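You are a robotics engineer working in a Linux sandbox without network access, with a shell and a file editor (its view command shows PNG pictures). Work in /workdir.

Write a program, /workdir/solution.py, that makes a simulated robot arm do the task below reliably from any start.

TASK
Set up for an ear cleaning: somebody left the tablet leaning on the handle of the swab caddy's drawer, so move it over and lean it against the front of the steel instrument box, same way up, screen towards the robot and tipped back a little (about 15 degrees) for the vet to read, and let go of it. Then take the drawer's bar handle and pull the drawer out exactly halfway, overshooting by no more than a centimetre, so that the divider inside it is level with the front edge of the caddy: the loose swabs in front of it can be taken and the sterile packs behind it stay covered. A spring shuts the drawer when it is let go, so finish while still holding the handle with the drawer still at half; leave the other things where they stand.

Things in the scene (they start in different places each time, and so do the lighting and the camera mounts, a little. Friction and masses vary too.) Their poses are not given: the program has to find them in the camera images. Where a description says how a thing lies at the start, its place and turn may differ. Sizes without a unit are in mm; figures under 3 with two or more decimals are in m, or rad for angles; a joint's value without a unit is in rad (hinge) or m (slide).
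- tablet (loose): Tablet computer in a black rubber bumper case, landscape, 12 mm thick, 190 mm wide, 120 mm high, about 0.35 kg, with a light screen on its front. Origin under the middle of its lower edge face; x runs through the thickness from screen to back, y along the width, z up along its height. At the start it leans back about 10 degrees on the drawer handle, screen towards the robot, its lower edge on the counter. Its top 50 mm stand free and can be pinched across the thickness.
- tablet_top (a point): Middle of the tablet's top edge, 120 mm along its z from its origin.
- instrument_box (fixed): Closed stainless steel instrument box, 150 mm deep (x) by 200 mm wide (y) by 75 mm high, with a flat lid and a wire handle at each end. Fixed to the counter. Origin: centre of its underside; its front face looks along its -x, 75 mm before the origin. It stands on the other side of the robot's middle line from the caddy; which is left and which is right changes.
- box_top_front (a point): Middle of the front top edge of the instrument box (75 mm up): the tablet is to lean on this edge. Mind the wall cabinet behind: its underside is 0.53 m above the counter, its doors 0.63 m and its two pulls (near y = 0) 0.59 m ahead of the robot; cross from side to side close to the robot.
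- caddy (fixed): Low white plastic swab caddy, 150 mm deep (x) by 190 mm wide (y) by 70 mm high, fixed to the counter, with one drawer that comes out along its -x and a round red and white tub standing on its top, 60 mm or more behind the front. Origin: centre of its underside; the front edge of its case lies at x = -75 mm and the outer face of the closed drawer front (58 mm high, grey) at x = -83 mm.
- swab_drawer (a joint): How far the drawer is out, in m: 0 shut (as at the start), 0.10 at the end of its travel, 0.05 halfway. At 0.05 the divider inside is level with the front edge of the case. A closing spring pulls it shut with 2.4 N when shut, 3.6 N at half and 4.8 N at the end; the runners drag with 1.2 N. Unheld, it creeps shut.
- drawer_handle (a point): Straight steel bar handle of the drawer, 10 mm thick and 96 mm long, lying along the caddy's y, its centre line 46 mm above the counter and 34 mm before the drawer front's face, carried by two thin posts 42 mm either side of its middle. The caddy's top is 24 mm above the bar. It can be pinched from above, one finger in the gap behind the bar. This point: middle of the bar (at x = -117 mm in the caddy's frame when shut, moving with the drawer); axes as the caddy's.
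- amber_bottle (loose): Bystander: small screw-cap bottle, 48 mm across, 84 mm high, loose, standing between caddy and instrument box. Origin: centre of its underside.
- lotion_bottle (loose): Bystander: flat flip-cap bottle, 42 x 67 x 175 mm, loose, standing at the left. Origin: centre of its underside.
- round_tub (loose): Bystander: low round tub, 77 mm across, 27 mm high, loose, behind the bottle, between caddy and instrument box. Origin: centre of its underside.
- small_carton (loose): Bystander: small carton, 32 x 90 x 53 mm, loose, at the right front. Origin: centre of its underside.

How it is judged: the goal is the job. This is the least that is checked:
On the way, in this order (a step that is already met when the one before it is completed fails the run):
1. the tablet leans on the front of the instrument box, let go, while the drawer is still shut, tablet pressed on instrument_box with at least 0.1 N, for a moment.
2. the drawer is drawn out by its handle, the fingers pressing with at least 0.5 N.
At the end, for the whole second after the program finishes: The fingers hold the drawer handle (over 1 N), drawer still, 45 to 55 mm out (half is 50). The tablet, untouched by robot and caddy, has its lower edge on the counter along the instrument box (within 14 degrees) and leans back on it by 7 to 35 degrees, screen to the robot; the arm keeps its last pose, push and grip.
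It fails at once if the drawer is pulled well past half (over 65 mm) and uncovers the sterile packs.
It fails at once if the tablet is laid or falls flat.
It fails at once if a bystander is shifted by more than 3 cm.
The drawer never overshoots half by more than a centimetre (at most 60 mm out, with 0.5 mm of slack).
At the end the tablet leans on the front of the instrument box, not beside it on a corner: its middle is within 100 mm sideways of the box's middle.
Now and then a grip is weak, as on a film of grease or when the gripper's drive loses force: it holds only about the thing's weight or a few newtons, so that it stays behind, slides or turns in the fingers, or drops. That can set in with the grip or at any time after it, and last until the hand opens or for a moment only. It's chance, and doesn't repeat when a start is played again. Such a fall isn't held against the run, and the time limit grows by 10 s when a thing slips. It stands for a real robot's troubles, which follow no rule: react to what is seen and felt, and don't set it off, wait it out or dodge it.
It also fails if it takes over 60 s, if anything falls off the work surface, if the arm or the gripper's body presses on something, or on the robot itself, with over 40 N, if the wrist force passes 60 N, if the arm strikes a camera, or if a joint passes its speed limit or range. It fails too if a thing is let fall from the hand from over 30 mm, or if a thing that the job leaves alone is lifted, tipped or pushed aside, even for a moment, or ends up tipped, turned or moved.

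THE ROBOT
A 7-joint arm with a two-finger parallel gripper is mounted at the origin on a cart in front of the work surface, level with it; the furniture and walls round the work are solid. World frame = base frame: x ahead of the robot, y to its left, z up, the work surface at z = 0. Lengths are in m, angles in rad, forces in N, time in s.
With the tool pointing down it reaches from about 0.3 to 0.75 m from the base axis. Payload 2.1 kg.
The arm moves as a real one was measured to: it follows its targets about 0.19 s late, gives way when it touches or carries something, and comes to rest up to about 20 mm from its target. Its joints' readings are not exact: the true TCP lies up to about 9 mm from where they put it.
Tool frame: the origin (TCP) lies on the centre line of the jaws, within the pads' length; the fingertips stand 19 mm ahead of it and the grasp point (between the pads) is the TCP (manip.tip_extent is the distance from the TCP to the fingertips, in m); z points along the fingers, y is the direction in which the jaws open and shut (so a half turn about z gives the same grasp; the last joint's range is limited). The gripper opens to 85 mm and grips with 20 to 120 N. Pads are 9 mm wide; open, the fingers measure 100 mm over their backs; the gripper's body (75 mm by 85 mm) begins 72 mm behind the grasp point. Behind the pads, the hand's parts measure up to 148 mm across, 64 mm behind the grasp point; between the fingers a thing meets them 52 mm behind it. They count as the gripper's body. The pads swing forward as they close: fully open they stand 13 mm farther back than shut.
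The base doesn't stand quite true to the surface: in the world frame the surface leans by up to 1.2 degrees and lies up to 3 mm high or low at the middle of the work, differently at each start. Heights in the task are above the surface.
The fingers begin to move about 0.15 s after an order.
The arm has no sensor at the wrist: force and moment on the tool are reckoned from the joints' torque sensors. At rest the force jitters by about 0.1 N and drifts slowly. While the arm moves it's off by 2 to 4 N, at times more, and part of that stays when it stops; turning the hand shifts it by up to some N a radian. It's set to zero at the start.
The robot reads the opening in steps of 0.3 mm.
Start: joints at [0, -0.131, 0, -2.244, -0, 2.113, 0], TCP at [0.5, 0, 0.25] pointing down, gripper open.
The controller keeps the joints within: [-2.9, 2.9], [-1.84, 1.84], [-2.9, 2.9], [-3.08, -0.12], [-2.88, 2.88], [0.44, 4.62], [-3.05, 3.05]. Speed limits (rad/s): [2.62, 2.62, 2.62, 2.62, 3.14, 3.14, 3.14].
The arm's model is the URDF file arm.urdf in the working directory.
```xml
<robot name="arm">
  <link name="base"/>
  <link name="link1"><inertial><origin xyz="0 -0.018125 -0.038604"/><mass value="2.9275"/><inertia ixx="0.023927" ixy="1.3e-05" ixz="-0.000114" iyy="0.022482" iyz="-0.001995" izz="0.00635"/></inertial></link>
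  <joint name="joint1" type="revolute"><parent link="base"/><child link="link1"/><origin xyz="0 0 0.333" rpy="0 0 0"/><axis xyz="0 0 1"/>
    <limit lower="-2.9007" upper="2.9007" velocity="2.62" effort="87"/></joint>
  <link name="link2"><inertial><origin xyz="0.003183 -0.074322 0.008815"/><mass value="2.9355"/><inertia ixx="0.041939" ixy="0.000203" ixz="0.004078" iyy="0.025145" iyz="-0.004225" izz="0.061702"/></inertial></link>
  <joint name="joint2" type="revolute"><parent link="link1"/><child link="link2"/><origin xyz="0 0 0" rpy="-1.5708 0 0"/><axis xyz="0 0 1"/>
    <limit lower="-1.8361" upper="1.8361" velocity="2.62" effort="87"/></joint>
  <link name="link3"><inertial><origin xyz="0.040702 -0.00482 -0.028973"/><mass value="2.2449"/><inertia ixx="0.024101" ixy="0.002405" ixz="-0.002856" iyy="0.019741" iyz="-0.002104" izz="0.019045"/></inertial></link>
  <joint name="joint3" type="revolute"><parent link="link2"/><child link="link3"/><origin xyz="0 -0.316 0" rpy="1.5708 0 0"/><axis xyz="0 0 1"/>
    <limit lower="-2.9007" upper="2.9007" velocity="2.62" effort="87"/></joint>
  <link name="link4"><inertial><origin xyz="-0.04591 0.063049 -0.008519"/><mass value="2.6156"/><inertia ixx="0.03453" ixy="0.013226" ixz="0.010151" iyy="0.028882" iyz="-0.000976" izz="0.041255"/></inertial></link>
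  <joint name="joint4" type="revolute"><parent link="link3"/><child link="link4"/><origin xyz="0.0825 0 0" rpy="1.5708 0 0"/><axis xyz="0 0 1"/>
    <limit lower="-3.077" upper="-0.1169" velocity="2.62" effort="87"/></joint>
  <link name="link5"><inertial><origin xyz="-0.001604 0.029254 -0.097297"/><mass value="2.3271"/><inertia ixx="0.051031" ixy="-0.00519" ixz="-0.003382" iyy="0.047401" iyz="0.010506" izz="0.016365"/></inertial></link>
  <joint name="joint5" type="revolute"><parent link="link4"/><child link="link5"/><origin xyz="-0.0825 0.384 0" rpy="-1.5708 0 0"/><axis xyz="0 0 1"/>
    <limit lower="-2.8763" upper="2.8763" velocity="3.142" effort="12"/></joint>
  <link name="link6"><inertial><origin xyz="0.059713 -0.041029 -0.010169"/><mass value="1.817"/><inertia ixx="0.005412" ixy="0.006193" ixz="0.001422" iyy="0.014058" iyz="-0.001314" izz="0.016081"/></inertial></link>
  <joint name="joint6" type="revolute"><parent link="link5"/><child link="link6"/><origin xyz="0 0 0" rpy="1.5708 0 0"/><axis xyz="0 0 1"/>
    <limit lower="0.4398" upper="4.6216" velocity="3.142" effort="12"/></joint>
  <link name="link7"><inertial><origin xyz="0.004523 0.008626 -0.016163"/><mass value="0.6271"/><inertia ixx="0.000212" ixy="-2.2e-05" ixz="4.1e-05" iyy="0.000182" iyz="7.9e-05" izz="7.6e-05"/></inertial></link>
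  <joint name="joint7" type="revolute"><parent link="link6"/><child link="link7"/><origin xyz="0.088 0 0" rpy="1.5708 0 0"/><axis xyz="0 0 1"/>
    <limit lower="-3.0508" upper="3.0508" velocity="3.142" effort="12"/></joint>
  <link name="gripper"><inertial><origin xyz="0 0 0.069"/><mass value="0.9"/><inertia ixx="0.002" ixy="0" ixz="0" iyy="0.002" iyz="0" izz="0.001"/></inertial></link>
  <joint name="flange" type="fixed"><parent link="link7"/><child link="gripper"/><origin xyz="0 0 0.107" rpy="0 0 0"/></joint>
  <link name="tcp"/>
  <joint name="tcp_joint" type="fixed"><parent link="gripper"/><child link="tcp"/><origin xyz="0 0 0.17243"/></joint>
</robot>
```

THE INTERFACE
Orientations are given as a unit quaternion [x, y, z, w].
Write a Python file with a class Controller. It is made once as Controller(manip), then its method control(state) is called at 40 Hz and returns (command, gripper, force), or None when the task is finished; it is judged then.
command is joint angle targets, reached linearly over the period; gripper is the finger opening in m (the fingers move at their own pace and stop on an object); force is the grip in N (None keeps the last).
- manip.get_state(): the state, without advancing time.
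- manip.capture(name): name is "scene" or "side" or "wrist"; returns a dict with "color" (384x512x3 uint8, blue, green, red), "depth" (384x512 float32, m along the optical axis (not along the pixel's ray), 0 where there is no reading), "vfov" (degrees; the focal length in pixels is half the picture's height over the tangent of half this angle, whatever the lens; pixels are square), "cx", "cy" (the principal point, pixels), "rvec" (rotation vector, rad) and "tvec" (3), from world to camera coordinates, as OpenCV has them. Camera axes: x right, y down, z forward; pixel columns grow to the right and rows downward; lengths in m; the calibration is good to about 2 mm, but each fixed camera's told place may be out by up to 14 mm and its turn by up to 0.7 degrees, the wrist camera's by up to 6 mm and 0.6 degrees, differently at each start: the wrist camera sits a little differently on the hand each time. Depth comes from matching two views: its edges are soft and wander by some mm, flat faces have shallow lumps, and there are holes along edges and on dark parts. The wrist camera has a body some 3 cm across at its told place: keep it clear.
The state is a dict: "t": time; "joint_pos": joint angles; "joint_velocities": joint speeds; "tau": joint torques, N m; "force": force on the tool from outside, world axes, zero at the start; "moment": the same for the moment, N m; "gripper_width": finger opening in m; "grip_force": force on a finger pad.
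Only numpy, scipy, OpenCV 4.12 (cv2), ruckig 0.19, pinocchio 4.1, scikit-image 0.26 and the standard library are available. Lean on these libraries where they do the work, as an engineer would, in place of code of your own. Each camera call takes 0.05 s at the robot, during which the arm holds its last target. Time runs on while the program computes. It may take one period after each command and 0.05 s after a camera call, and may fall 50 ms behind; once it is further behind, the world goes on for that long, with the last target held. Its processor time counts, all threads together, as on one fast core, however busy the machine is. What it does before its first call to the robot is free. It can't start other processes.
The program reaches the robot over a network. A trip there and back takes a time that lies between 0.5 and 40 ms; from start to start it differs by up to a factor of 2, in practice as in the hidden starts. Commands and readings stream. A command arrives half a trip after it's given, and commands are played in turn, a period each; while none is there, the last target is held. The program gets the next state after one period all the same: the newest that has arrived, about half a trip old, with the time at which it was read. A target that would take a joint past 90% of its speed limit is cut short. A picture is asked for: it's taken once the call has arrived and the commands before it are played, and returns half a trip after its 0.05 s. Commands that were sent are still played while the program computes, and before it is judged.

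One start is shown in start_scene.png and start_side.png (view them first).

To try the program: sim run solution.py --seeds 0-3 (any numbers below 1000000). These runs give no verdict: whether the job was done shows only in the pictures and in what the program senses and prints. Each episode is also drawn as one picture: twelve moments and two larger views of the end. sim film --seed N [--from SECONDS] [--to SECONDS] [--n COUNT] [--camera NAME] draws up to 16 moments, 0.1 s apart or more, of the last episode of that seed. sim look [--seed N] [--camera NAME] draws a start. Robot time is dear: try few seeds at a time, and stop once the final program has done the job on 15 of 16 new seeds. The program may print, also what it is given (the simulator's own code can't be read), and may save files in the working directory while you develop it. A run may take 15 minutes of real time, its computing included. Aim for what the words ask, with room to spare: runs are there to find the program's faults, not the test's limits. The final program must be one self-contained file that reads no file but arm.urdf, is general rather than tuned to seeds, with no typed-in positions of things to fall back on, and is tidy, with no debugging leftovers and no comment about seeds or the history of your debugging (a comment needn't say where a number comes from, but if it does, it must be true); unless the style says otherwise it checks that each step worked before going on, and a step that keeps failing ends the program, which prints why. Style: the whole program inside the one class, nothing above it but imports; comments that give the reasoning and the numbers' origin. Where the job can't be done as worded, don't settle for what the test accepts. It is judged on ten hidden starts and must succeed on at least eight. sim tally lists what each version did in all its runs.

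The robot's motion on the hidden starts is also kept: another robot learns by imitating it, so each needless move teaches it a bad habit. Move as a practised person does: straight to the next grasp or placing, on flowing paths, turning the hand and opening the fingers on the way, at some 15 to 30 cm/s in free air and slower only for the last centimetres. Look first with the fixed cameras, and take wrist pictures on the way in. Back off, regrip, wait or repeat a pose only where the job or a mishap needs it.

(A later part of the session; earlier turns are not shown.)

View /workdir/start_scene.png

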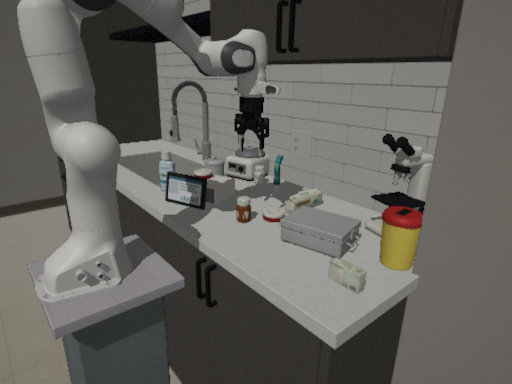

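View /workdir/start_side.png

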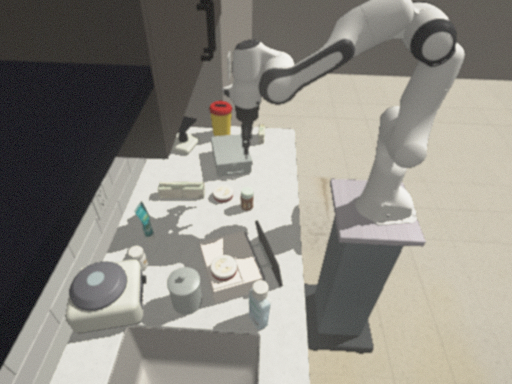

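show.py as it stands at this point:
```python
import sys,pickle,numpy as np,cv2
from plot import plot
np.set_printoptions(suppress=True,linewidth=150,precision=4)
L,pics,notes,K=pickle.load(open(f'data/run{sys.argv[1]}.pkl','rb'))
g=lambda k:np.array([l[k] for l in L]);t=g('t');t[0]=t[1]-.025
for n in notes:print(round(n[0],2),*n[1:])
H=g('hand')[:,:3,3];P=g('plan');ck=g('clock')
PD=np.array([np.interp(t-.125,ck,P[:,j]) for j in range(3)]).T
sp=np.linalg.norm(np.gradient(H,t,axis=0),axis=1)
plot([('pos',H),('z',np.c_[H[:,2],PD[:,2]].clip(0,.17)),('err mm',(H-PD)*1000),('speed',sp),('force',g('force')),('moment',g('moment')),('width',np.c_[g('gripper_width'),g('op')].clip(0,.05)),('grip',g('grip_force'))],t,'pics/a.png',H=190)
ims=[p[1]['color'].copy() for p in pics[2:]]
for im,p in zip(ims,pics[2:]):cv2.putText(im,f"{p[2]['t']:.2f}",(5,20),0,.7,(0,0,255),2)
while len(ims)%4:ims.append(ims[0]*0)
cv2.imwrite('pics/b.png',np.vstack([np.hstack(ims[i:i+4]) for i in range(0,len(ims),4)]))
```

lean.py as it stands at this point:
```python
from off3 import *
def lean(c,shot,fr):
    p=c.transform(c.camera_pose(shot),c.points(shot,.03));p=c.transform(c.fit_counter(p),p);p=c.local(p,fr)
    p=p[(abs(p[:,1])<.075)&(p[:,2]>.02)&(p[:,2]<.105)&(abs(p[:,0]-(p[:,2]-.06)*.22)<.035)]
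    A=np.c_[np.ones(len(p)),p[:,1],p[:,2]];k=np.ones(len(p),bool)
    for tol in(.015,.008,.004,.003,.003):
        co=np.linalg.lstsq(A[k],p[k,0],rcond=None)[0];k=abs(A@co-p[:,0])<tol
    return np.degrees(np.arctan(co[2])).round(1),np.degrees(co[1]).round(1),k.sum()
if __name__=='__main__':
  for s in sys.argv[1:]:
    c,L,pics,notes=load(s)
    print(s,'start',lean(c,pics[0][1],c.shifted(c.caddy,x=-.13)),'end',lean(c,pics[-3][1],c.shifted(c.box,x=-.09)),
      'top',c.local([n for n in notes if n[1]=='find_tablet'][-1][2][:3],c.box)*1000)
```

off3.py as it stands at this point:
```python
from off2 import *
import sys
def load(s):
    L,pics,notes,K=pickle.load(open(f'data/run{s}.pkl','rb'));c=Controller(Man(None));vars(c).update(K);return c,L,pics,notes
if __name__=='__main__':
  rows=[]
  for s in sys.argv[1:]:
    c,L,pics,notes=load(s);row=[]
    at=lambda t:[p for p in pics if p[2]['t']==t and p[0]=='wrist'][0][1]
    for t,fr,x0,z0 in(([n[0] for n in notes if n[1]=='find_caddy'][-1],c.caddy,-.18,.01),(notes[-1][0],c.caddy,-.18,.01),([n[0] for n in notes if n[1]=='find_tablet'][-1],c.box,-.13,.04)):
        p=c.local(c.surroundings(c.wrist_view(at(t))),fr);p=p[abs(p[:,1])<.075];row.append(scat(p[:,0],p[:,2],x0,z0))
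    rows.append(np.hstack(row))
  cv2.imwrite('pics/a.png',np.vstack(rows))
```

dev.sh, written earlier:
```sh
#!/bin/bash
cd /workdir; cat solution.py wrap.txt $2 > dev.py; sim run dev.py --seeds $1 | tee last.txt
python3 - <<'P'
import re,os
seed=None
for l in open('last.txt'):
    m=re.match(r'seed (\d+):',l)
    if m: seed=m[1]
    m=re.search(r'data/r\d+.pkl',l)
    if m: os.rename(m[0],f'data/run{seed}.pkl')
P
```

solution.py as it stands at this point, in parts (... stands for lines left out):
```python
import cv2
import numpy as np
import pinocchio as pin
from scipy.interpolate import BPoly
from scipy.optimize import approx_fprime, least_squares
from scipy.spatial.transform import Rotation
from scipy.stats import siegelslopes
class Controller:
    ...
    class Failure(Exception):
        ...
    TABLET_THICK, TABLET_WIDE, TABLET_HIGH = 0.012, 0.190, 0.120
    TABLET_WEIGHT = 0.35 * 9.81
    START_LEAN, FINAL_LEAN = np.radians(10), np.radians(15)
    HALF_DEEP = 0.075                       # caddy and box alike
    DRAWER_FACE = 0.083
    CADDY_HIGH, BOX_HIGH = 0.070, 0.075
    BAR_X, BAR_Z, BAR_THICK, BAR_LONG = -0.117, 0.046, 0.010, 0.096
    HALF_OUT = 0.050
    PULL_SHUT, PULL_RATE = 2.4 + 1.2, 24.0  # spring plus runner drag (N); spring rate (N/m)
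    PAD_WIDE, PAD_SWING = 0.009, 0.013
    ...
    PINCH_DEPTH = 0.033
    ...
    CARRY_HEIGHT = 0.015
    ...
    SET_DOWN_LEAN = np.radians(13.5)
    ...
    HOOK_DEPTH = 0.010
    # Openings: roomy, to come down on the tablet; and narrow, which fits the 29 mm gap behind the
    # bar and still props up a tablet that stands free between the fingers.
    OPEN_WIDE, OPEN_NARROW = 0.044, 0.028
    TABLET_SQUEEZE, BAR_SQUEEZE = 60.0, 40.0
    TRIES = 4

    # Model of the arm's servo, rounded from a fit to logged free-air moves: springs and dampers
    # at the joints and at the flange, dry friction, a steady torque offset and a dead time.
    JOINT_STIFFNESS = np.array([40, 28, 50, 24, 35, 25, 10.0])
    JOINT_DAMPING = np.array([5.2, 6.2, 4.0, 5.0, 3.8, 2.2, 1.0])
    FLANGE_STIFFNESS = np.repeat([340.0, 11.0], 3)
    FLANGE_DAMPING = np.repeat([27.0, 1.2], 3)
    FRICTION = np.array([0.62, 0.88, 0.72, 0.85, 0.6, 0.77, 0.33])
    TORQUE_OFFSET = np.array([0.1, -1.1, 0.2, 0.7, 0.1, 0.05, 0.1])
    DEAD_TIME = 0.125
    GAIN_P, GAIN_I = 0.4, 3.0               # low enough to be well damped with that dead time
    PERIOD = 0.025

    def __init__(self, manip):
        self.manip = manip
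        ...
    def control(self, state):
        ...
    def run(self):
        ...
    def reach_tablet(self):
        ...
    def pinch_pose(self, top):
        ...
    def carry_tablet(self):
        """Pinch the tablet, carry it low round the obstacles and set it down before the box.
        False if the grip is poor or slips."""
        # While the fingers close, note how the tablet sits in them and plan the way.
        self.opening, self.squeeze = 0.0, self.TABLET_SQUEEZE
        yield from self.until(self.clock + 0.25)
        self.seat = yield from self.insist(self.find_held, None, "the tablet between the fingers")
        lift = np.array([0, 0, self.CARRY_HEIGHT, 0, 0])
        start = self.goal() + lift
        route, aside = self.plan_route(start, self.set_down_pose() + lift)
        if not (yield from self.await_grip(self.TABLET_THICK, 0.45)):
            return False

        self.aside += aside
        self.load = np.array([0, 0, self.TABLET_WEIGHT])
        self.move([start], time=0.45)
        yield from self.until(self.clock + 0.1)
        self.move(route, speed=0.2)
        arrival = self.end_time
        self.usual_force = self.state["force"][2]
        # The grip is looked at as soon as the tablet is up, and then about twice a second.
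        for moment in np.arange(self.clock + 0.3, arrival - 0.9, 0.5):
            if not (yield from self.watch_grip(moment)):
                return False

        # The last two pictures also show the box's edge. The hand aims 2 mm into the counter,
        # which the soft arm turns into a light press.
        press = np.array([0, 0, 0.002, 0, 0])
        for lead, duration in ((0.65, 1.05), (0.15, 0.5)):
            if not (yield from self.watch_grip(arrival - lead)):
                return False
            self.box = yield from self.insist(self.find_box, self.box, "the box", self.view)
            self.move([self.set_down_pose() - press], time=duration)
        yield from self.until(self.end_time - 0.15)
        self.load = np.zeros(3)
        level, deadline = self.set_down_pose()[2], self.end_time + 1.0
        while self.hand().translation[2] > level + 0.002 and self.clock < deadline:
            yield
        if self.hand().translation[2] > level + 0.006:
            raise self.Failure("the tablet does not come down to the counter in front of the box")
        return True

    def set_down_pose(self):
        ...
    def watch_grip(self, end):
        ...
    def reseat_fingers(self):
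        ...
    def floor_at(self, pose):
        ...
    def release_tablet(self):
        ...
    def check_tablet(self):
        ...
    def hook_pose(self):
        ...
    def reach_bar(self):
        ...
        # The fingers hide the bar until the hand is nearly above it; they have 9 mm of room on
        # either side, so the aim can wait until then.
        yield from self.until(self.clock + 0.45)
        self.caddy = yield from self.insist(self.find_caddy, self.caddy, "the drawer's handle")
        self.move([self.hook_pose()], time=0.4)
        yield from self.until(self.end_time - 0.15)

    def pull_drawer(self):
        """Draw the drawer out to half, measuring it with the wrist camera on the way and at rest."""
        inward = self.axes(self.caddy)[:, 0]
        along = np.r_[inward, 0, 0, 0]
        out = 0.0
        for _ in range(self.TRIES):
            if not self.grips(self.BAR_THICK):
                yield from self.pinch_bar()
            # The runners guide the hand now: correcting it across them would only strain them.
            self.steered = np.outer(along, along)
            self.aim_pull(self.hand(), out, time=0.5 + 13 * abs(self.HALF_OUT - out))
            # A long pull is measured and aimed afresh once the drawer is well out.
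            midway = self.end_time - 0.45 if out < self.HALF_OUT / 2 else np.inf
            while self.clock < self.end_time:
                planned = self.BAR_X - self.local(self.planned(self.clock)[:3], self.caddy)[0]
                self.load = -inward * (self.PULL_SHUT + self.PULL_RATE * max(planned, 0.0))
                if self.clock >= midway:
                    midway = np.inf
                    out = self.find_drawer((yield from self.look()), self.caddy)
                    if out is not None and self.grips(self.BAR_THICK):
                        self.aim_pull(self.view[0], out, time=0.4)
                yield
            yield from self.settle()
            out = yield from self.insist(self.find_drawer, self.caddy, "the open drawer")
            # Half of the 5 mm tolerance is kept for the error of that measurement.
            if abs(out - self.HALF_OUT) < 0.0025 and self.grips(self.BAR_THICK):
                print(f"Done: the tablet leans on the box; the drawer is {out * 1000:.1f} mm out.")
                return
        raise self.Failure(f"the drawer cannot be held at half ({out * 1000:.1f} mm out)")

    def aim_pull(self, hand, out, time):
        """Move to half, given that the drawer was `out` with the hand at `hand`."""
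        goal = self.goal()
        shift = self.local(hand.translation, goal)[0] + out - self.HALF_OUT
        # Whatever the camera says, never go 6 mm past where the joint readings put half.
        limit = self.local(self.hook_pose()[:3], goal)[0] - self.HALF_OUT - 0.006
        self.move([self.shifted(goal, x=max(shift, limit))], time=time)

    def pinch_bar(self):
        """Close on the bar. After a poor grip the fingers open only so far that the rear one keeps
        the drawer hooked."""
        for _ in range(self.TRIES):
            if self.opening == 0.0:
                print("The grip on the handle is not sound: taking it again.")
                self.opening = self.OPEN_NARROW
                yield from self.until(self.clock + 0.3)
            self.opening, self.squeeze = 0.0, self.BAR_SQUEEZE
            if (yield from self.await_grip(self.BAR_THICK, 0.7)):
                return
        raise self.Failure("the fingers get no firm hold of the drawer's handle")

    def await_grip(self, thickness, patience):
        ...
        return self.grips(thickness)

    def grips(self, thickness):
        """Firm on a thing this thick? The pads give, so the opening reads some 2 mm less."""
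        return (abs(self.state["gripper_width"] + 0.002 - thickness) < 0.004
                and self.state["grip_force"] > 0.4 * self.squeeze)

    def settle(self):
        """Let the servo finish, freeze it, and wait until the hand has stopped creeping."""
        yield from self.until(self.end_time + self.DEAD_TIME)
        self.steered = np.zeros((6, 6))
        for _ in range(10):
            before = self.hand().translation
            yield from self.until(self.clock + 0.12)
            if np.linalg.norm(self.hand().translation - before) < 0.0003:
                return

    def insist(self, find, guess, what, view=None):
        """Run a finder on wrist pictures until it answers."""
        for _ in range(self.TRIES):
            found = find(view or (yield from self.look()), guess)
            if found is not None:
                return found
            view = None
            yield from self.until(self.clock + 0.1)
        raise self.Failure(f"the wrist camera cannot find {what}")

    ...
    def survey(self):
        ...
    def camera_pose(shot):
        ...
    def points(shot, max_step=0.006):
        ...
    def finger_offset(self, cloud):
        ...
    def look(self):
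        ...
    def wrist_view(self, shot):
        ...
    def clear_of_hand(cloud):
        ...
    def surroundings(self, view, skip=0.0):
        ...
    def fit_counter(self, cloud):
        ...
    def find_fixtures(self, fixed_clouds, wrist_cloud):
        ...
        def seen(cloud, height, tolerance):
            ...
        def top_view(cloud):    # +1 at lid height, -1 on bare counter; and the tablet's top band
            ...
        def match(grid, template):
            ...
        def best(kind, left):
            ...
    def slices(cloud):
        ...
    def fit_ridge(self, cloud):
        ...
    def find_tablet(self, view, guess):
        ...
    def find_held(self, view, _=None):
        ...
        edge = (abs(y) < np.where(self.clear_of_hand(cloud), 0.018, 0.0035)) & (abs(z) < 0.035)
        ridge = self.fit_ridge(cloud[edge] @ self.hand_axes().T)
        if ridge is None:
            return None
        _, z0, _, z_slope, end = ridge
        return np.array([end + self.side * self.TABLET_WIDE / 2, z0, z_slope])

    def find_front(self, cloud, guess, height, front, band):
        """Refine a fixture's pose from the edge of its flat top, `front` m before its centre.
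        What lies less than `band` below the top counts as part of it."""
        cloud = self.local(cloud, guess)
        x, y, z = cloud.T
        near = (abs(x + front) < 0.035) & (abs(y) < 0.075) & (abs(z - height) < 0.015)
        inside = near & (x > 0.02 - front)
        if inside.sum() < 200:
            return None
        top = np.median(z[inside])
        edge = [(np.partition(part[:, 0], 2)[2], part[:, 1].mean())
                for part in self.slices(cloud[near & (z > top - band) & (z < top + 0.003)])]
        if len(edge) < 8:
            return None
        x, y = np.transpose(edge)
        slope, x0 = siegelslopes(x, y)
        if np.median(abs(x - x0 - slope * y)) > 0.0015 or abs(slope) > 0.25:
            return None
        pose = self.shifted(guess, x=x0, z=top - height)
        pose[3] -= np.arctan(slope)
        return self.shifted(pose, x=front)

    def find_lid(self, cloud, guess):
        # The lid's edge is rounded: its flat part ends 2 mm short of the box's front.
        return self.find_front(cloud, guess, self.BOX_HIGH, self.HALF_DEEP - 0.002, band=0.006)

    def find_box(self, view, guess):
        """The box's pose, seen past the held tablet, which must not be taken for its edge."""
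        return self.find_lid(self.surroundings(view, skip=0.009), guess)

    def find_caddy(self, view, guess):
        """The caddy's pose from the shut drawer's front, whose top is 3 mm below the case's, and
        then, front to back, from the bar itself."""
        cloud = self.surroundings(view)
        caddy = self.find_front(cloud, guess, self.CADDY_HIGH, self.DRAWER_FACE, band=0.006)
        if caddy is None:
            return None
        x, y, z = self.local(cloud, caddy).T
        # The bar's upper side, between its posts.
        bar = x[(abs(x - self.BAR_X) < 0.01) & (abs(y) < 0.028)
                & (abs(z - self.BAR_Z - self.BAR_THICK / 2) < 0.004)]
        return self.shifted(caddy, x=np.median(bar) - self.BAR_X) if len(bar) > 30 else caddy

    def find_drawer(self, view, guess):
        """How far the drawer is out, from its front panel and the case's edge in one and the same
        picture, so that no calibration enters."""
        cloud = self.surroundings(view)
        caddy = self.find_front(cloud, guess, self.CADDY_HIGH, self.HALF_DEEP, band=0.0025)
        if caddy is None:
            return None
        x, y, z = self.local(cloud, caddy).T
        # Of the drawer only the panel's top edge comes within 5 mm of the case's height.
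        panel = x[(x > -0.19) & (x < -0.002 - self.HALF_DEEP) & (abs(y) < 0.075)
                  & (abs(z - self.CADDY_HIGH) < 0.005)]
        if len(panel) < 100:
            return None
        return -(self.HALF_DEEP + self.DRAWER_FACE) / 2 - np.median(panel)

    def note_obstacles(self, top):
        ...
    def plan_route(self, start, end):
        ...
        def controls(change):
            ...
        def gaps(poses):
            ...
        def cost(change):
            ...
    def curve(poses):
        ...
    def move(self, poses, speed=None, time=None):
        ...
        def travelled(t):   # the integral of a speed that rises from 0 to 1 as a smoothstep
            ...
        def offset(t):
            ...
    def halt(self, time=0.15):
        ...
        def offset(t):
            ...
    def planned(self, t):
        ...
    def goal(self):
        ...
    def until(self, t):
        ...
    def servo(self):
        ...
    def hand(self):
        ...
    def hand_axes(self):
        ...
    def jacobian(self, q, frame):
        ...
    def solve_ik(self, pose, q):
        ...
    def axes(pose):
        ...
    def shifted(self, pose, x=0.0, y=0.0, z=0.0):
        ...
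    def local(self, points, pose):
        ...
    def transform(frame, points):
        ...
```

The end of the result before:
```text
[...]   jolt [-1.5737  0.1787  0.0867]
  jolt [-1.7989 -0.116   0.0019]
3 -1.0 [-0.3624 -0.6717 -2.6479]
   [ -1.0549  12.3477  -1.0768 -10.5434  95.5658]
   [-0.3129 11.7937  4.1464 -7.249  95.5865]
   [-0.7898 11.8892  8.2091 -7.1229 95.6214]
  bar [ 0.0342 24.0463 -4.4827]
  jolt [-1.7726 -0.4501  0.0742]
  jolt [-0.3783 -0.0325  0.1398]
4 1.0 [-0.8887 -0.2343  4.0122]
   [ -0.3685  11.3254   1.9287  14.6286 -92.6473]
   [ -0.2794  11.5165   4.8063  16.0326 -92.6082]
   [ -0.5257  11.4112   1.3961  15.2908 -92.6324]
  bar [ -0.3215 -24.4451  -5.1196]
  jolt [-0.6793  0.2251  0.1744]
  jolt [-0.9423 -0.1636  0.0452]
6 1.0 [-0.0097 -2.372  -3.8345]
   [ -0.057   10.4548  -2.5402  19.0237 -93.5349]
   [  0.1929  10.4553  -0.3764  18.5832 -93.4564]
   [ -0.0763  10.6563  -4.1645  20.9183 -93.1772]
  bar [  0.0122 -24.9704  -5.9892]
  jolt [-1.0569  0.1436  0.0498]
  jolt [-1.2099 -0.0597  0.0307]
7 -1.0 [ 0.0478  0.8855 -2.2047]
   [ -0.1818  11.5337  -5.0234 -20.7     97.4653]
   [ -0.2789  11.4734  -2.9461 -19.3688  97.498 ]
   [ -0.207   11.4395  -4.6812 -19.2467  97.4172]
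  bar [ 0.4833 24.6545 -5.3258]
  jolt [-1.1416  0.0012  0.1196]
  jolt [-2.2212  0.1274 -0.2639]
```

```bash
cd /workdir; python3 - <<'E'
s=open('solution.py').read()
def rep(a,b):
    global s
    assert s.count(a)==1,(s.count(a),a)
    s=s.replace(a,b)
def block(a,b,new):
    global s
    i=s.index(a);j=s.index(b,i);s=s[:i]+new+s[j:]
rep('[0.62, 0.88, 0.72, 0.85, 0.6, 0.77, 0.33]','[0.7, 1.0, 0.7, 0.9, 0.6, 0.8, 0.45]')
rep('[0.1, -1.1, 0.2, 0.7, 0.1, 0.05, 0.1]','[0.05, -1.0, 0.2, 0.65, 0.05, 0.0, 0.05]')
rep('rounded from a fit to','rounded from fits to')
rep('''            self.box = yield from self.insist(self.find_box, self.box, "the box", self.view)
''','''            self.refine_box(self.view)
''')
rep("# The last two pictures also show the box's edge. The hand","# The last two pictures also serve to aim at the box. The hand")
rep('''        # The last two pictures also serve to aim at the box. The hand aims 2 mm into the counter,
        # which the soft arm turns into a light press.''','''        # The last two pictures also serve to aim at the box. The hand is sent 2 mm too low, which
        # the soft arm turns into a light press on the counter.''')
block('    def find_box','    def find_caddy','''    def refine_box(self, view):
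        """Update the box's pose from a view past the held tablet.

        The tablet may hide up to 13 mm behind the plane of the jaws. An edge found that close
        could be the border of that blind strip, so the earlier pose is kept then.
        """
        hand = view[0]
        box = self.find_lid(self.surroundings(view, skip=0.009), self.box)
        if box is not None:
            edge = self.shifted(box, x=-self.HALF_DEEP, z=self.BOX_HIGH)[:3]
            if self.side * hand.actInv(edge)[1] > 0.016:
                self.box = box

''')
block('    def pull_drawer','    def pinch_bar','''    def pull_drawer(self):
        """Draw the drawer out to half by the joint readings and check it with the wrist camera."""
        inward = self.axes(self.caddy)[:, 0]
        along = np.r_[inward, 0, 0, 0]
        out = 0.0
        for _ in range(self.TRIES):
            if not self.grips(self.BAR_THICK):
                yield from self.pinch_bar()
                if out:
                    out = yield from self.insist(self.find_drawer, self.caddy, "the open drawer")
            # The runners guide the hand now: correcting it across them would only strain them.
            self.steered = np.outer(along, along)
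            # The pull counts from where the closed fingers have centred the hand. Whatever the
            # camera says, it never aims more than 6 mm past where the joint readings put half.
            goal = self.goal()
            here = self.local(self.hand().translation, goal)[0]
            shut = max(here + out, self.local(self.hook_pose()[:3], goal)[0] - 0.006)
            self.move([self.shifted(goal, x=shut - self.HALF_OUT)],
                      time=0.5 + 12 * abs(self.HALF_OUT - out))
            while self.clock < self.end_time:
                planned = shut - self.local(self.planned(self.clock)[:3], goal)[0]
                self.load = -inward * (self.PULL_SHUT + self.PULL_RATE * planned)
                yield
            yield from self.settle(inward)
            out = yield from self.insist(self.find_drawer, self.caddy, "the open drawer")
            # Half of the 5 mm tolerance is kept for the error of that measurement.
            if abs(out - self.HALF_OUT) < 0.0025 and self.grips(self.BAR_THICK):
                print(f"Done: the tablet leans on the box; the drawer is {out * 1000:.1f} mm out.")
                return
        raise self.Failure(f"the drawer cannot be held at half ({out * 1000:.1f} mm out)")

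''')
block('    def settle','        for _ in range(10)','''    def settle(self, direction):
        """Let the servo bring the hand within a millimetre of its goal along `direction`, then
        freeze it and wait until the hand has stopped creeping."""
        yield from self.until(self.end_time + self.DEAD_TIME)
        deadline = self.clock + 1.5
        while (abs((self.hand().translation - self.goal()[:3]) @ direction) > 0.001
               and self.clock < deadline):
            yield
        self.steered = np.zeros((6, 6))
''')
rep('''    def insist(self, find, guess, what, view=None):''','''    def insist(self, find, guess, what):''')
rep('find(view or (yield from self.look()), guess)','find((yield from self.look()), guess)')
rep('''            view = None
''','')
rep('''    def find_front(self, cloud, guess, height, front, band):
        """Refine a fixture's pose from the edge of its flat top, `front` m before its centre.
        What lies less than `band` below the top counts as part of it."""''','''    def find_front(self, cloud, guess, height, front, band=0.006, doubt=0.03):
        """Refine a fixture's pose from the edge of its flat top, `front` m before its centre and
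        up to `doubt` before the guess. What is less than `band` lower counts as part of the top."""''')
rep('(abs(x + front) < 0.035) & (abs(y) < 0.075) & (abs(z - height) < 0.015)','((x > -front - doubt) & (x < 0.035 - front) & (abs(y) < 0.075)\n                & (abs(z - height) < 0.015))')
rep('self.HALF_DEEP - 0.002, band=0.006)','self.HALF_DEEP - 0.002)')
rep('self.DRAWER_FACE, band=0.006)','self.DRAWER_FACE)')
rep('''self.find_front(cloud, guess, self.CADDY_HIGH, self.HALF_DEEP, band=0.0025)''','''self.find_front(cloud, guess, self.CADDY_HIGH, self.HALF_DEEP,
                                band=0.0025, doubt=0.01)''')
open('solution.py','w').write(s)
E
sed -i "s/'find_box'/'find_lid'/" wrap.txt
cat > fake.txt <<'E'

_Logged = Controller
class Controller(_Logged):
    """Test harness: slackens the fingers to fake a slip until the program reopens them."""
    def control(s, st):
        d = vars(s); d.setdefault('grips_seen', 0); d.setdefault('since', None); d.setdefault('weak', False); d.setdefault('done', set())
        if s.weak and HIDE and s.grips_seen in HIDE: st = dict(st, grip_force=58.0 if s.squeeze > 50 else 40., gripper_width=min(st['gripper_width'], .010))
        r = super().control(st)
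        if r is None: return r
        if r[1] > 0: s.weak = False; s.since = None
        elif s.since is None and st['grip_force'] > 10: s.since = st['t']; s.grips_seen += 1
        if s.since is not None and s.grips_seen in WHEN and s.grips_seen not in s.done and st['t'] - s.since > WHEN[s.grips_seen]:
            s.weak = True; s.done.add(s.grips_seen); print('fake slip', round(st['t'], 2))
        return (r[0], (0.0125 if s.squeeze > 50 else 0.0105) if s.weak else r[1], r[2])
E
(cat fake.txt; echo 'WHEN={1:0.0,2:0.9,4:0.3};HIDE={1,2}') > f1.txt; ./dev.sh 5 f1.txt; python3 show.py 5; python3 lean.py 5
```

View /workdir/pics/a.png

```text
seed 5: ran (19.96 s, 0.08 s of it while the program computed)
  peaks (forces smoothed over 0.04 s; joint_speed as a share of its limit): {'wrist_N': 9.88, 'joint_speed': 0.32}
  printed:
    fake slip 3.07
    The grip on the tablet is not sound: taking it again.
    fake slip 5.92
    The grip on the tablet is not sound: taking it again.
    fake slip 15.02
    The grip on the handle is not sound: taking it again.
    Done: the tablet leans on the box; the drawer is 51.3 mm out.
    data/r363456.pkl
seed 5 drawn, picture: /workdir/pics/film_19_5.png
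1 run
0.0 find_lid [ 0.5585  0.2332  0.0001 -0.2924  0.    ]
1.62 find_tablet [ 0.4157 -0.2056  0.119   0.1389  0.1745]
2.16 find_tablet [ 0.4158 -0.2072  0.1183  0.1432  0.1745]
2.92 find_held [-0.0005  0.0123 -0.0116]
3.49 find_held [-0.     -0.0022 -0.0046]
3.73 find_held [-0.0117 -0.0044 -0.0051]
4.22 find_held [-0.0187  0.0031 -0.0028]
4.92 find_held [-0.0009  0.0165 -0.0161]
5.43 find_held [-0.0012  0.0162 -0.0172]
5.95 find_held [-0.0009  0.0162 -0.0168]
6.16 find_held [-0.0015  0.0022 -0.0257]
6.4 find_held [-0.0363 -0.0051 -0.0141]
6.88 find_held [-0.0384  0.0023 -0.0126]
7.8 find_held [-0.0041  0.015  -0.0331]
8.31 find_held [-0.0041  0.015  -0.0349]
8.82 find_held [-0.0041  0.015  -0.0341]
9.31 find_held [-0.0041  0.0149 -0.0323]
9.85 find_held [-0.0045  0.0149 -0.0339]
9.85 find_lid [ 0.5524  0.236   0.002  -0.2803  0.    ]
10.37 find_held [-0.004   0.0149 -0.0361]
10.37 find_lid [ 0.5543  0.2373  0.0021 -0.2557  0.    ]
11.81 find_tablet [ 0.4798  0.2507  0.1194 -0.2588  0.2618]
13.88 find_caddy [ 0.5299 -0.1995 -0.0006  0.1601  0.    ]
16.07 find_drawer 0.05046156857171753
16.78 find_drawer 0.05100957289444634
18.4 find_drawer 0.05130038511170583
5 start (np.float64(10.7), np.float64(-0.6), np.int64(1183)) end (np.float64(11.9), np.float64(-2.9), np.int64(206)) top [-73.8697  -5.8814 117.3969]
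```

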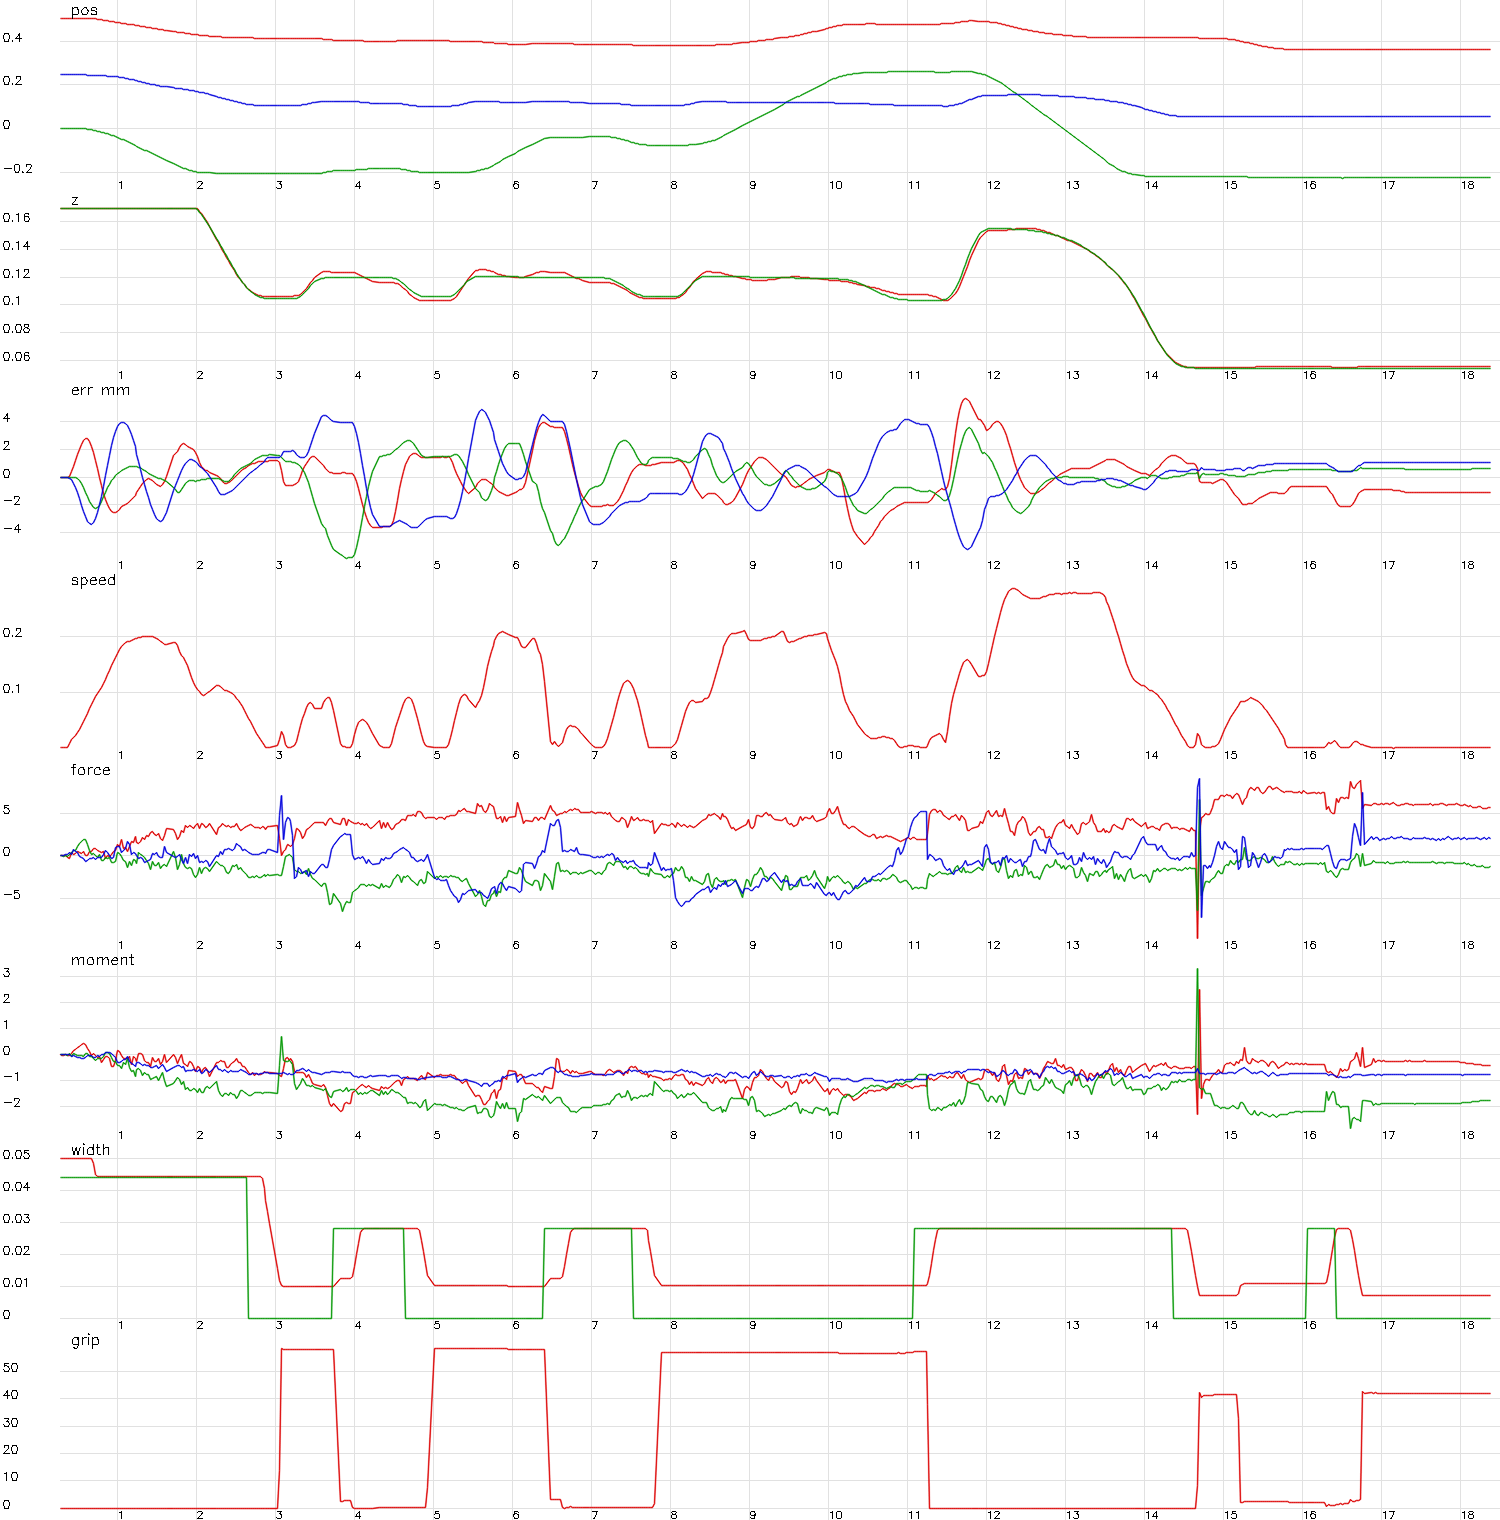

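View /workdir/pics/b.png

```bash
cd /workdir; cat > off8.py <<'E'
from off3 import *
rows=[]
for s in sys.argv[1:]:
    c,L,pics,notes=load(s);row=[];print(c.box)
    at=lambda t:[p for p in pics if p[2]['t']==t and p[0]=='wrist'][0][1]
    for t in [n[0] for n in notes if n[1]=='find_lid'][-2:]+[[n[0] for n in notes if n[1]=='find_tablet'][-1]]:
        v=c.wrist_view(at(t));p=c.local(c.surroundings(v),c.box);p=p[abs(p[:,1])<.075];row.append(scat(p[:,0],p[:,2],-.15,.05))
        R=v[0].rotation@c.hand_axes().T;import pinocchio as pin;print(t,np.degrees(pin.rpy.matrixToRpy(R)),c.local(v[0].translation,c.box))
    rows.append(np.hstack(row))
cv2.imwrite('pics/c.png',np.vstack(rows))
E
python3 off8.py 5
```

View /workdir/pics/c.png

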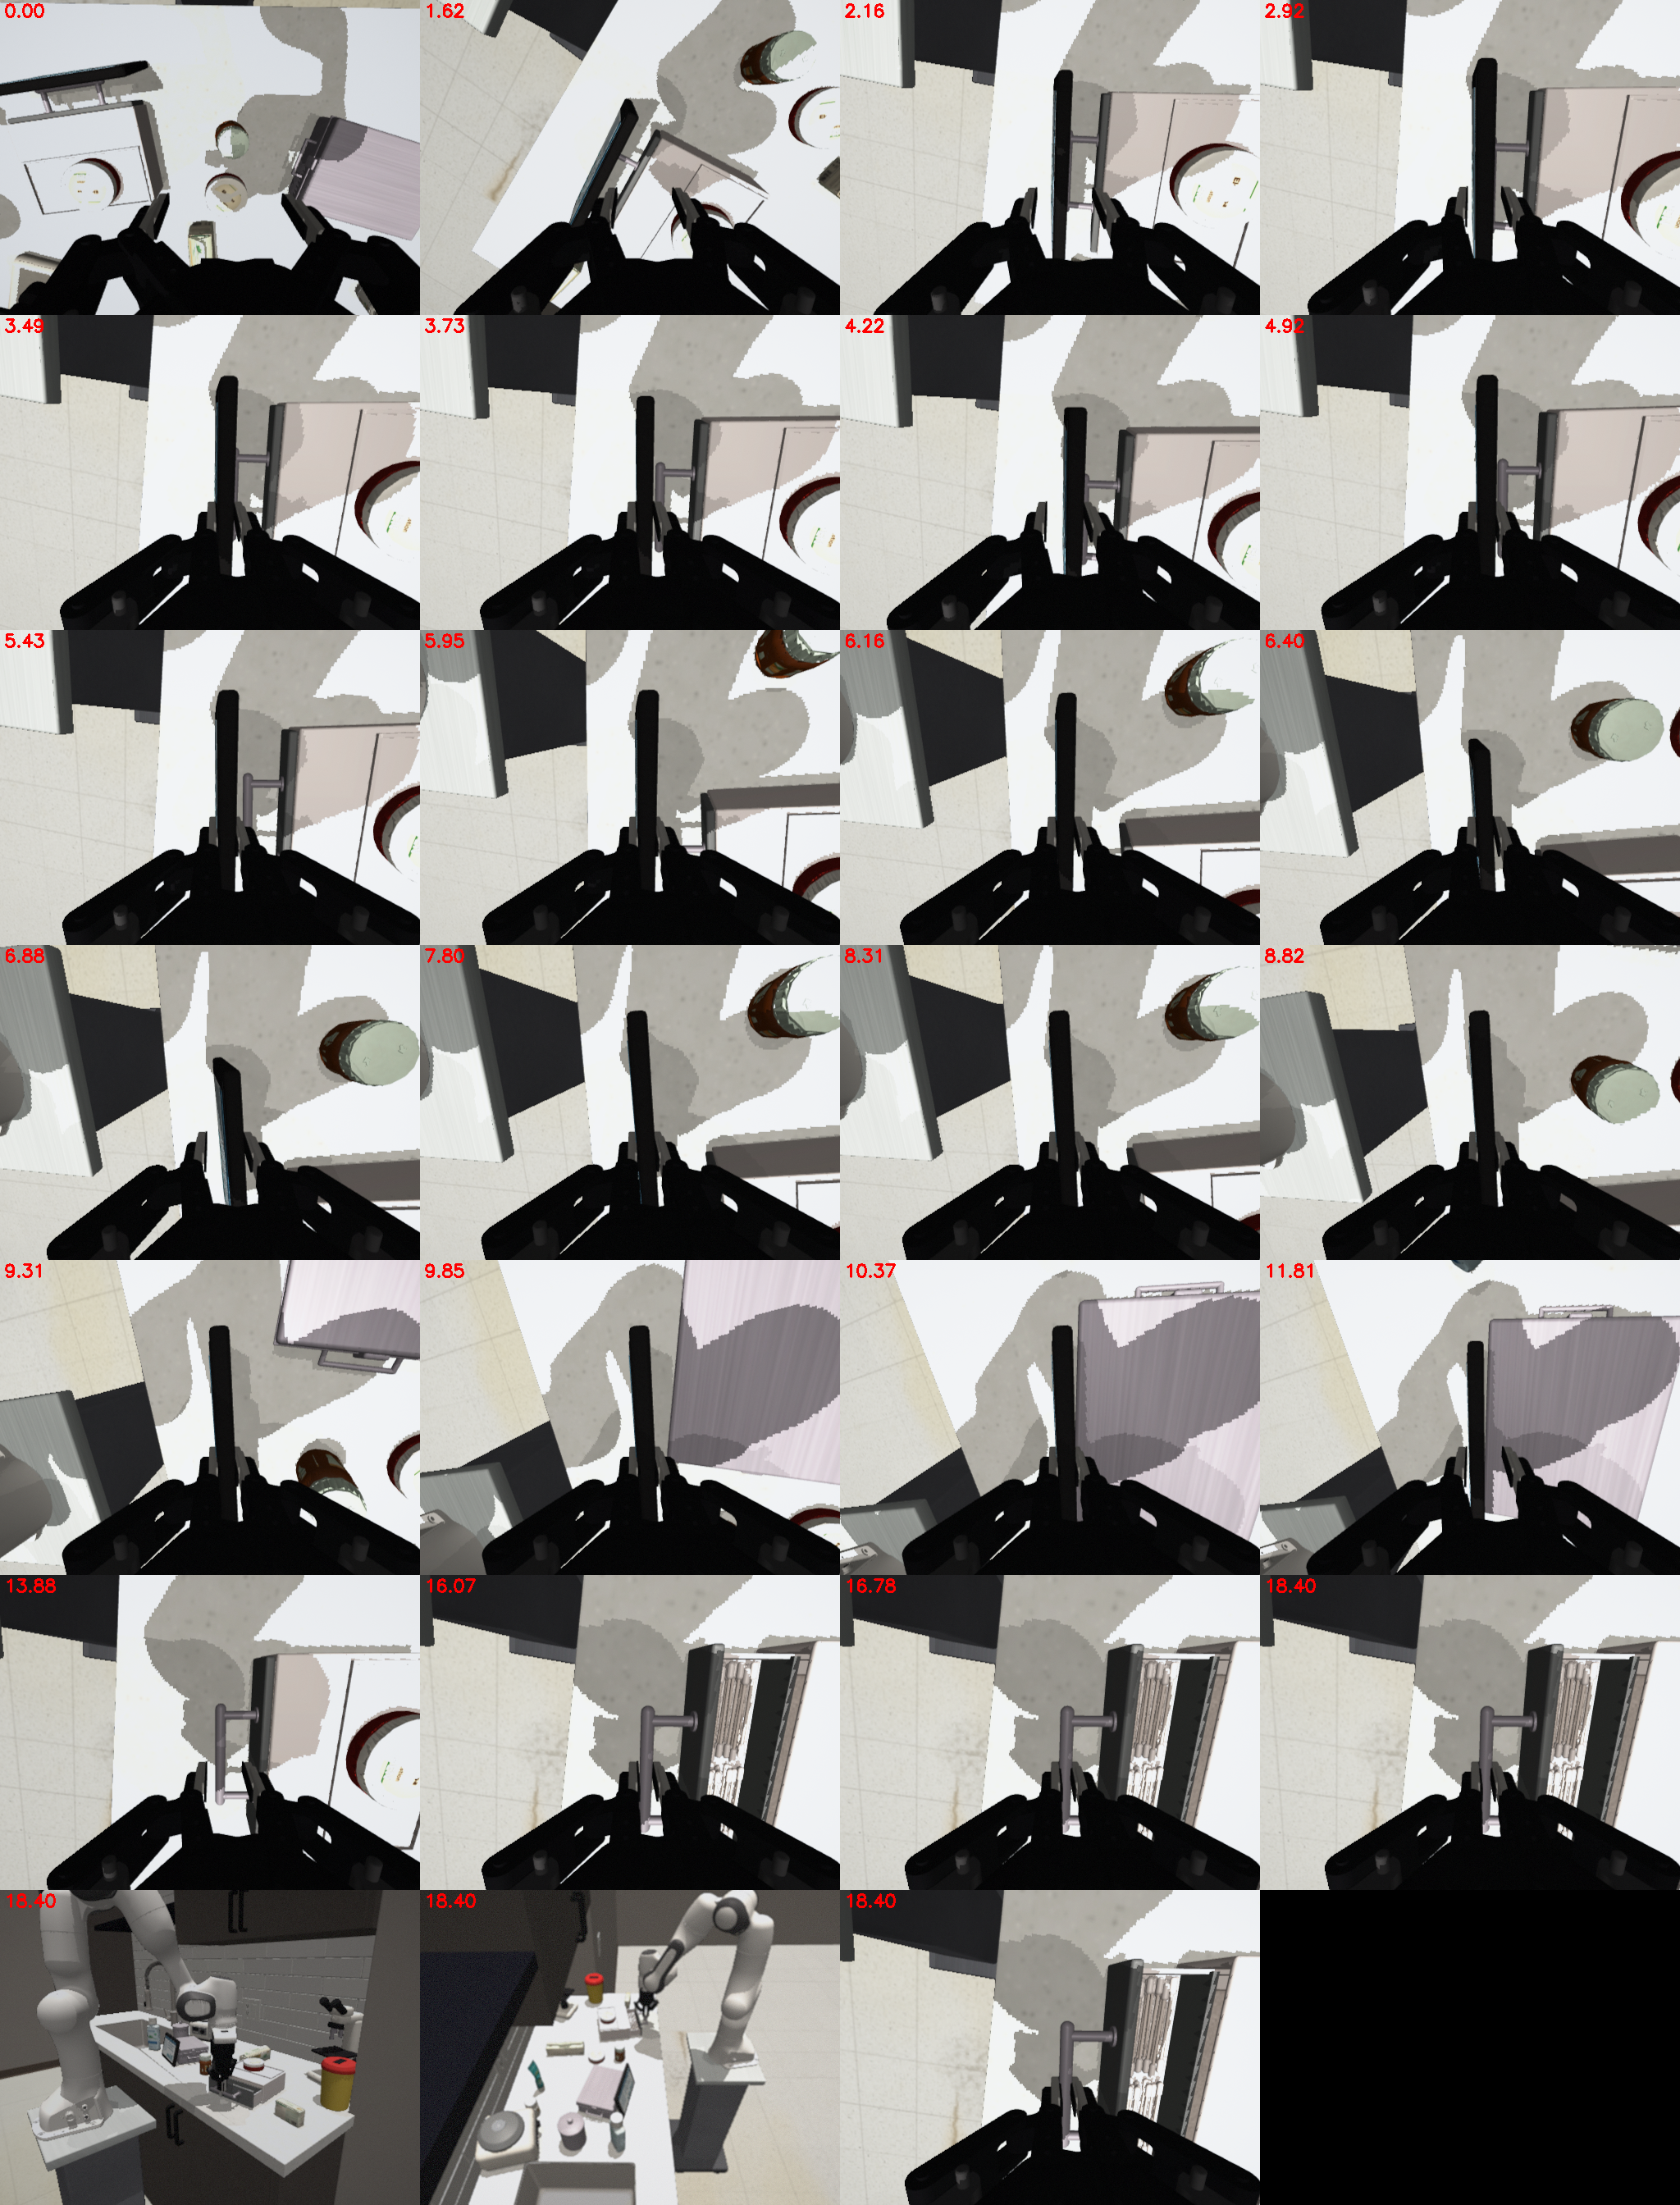

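```text
[ 0.5524  0.236   0.002  -0.2803  0.    ]
9.85 [ -0.0599  13.0848 -14.2567] [-0.0882 -0.0696  0.1167]
10.3667 [ -0.661   14.0324 -16.8088] [-0.0757 -0.0029  0.1128]
11.8083 [  0.3904  13.373  -15.829 ] [-0.0633  0.0059  0.1359]
```

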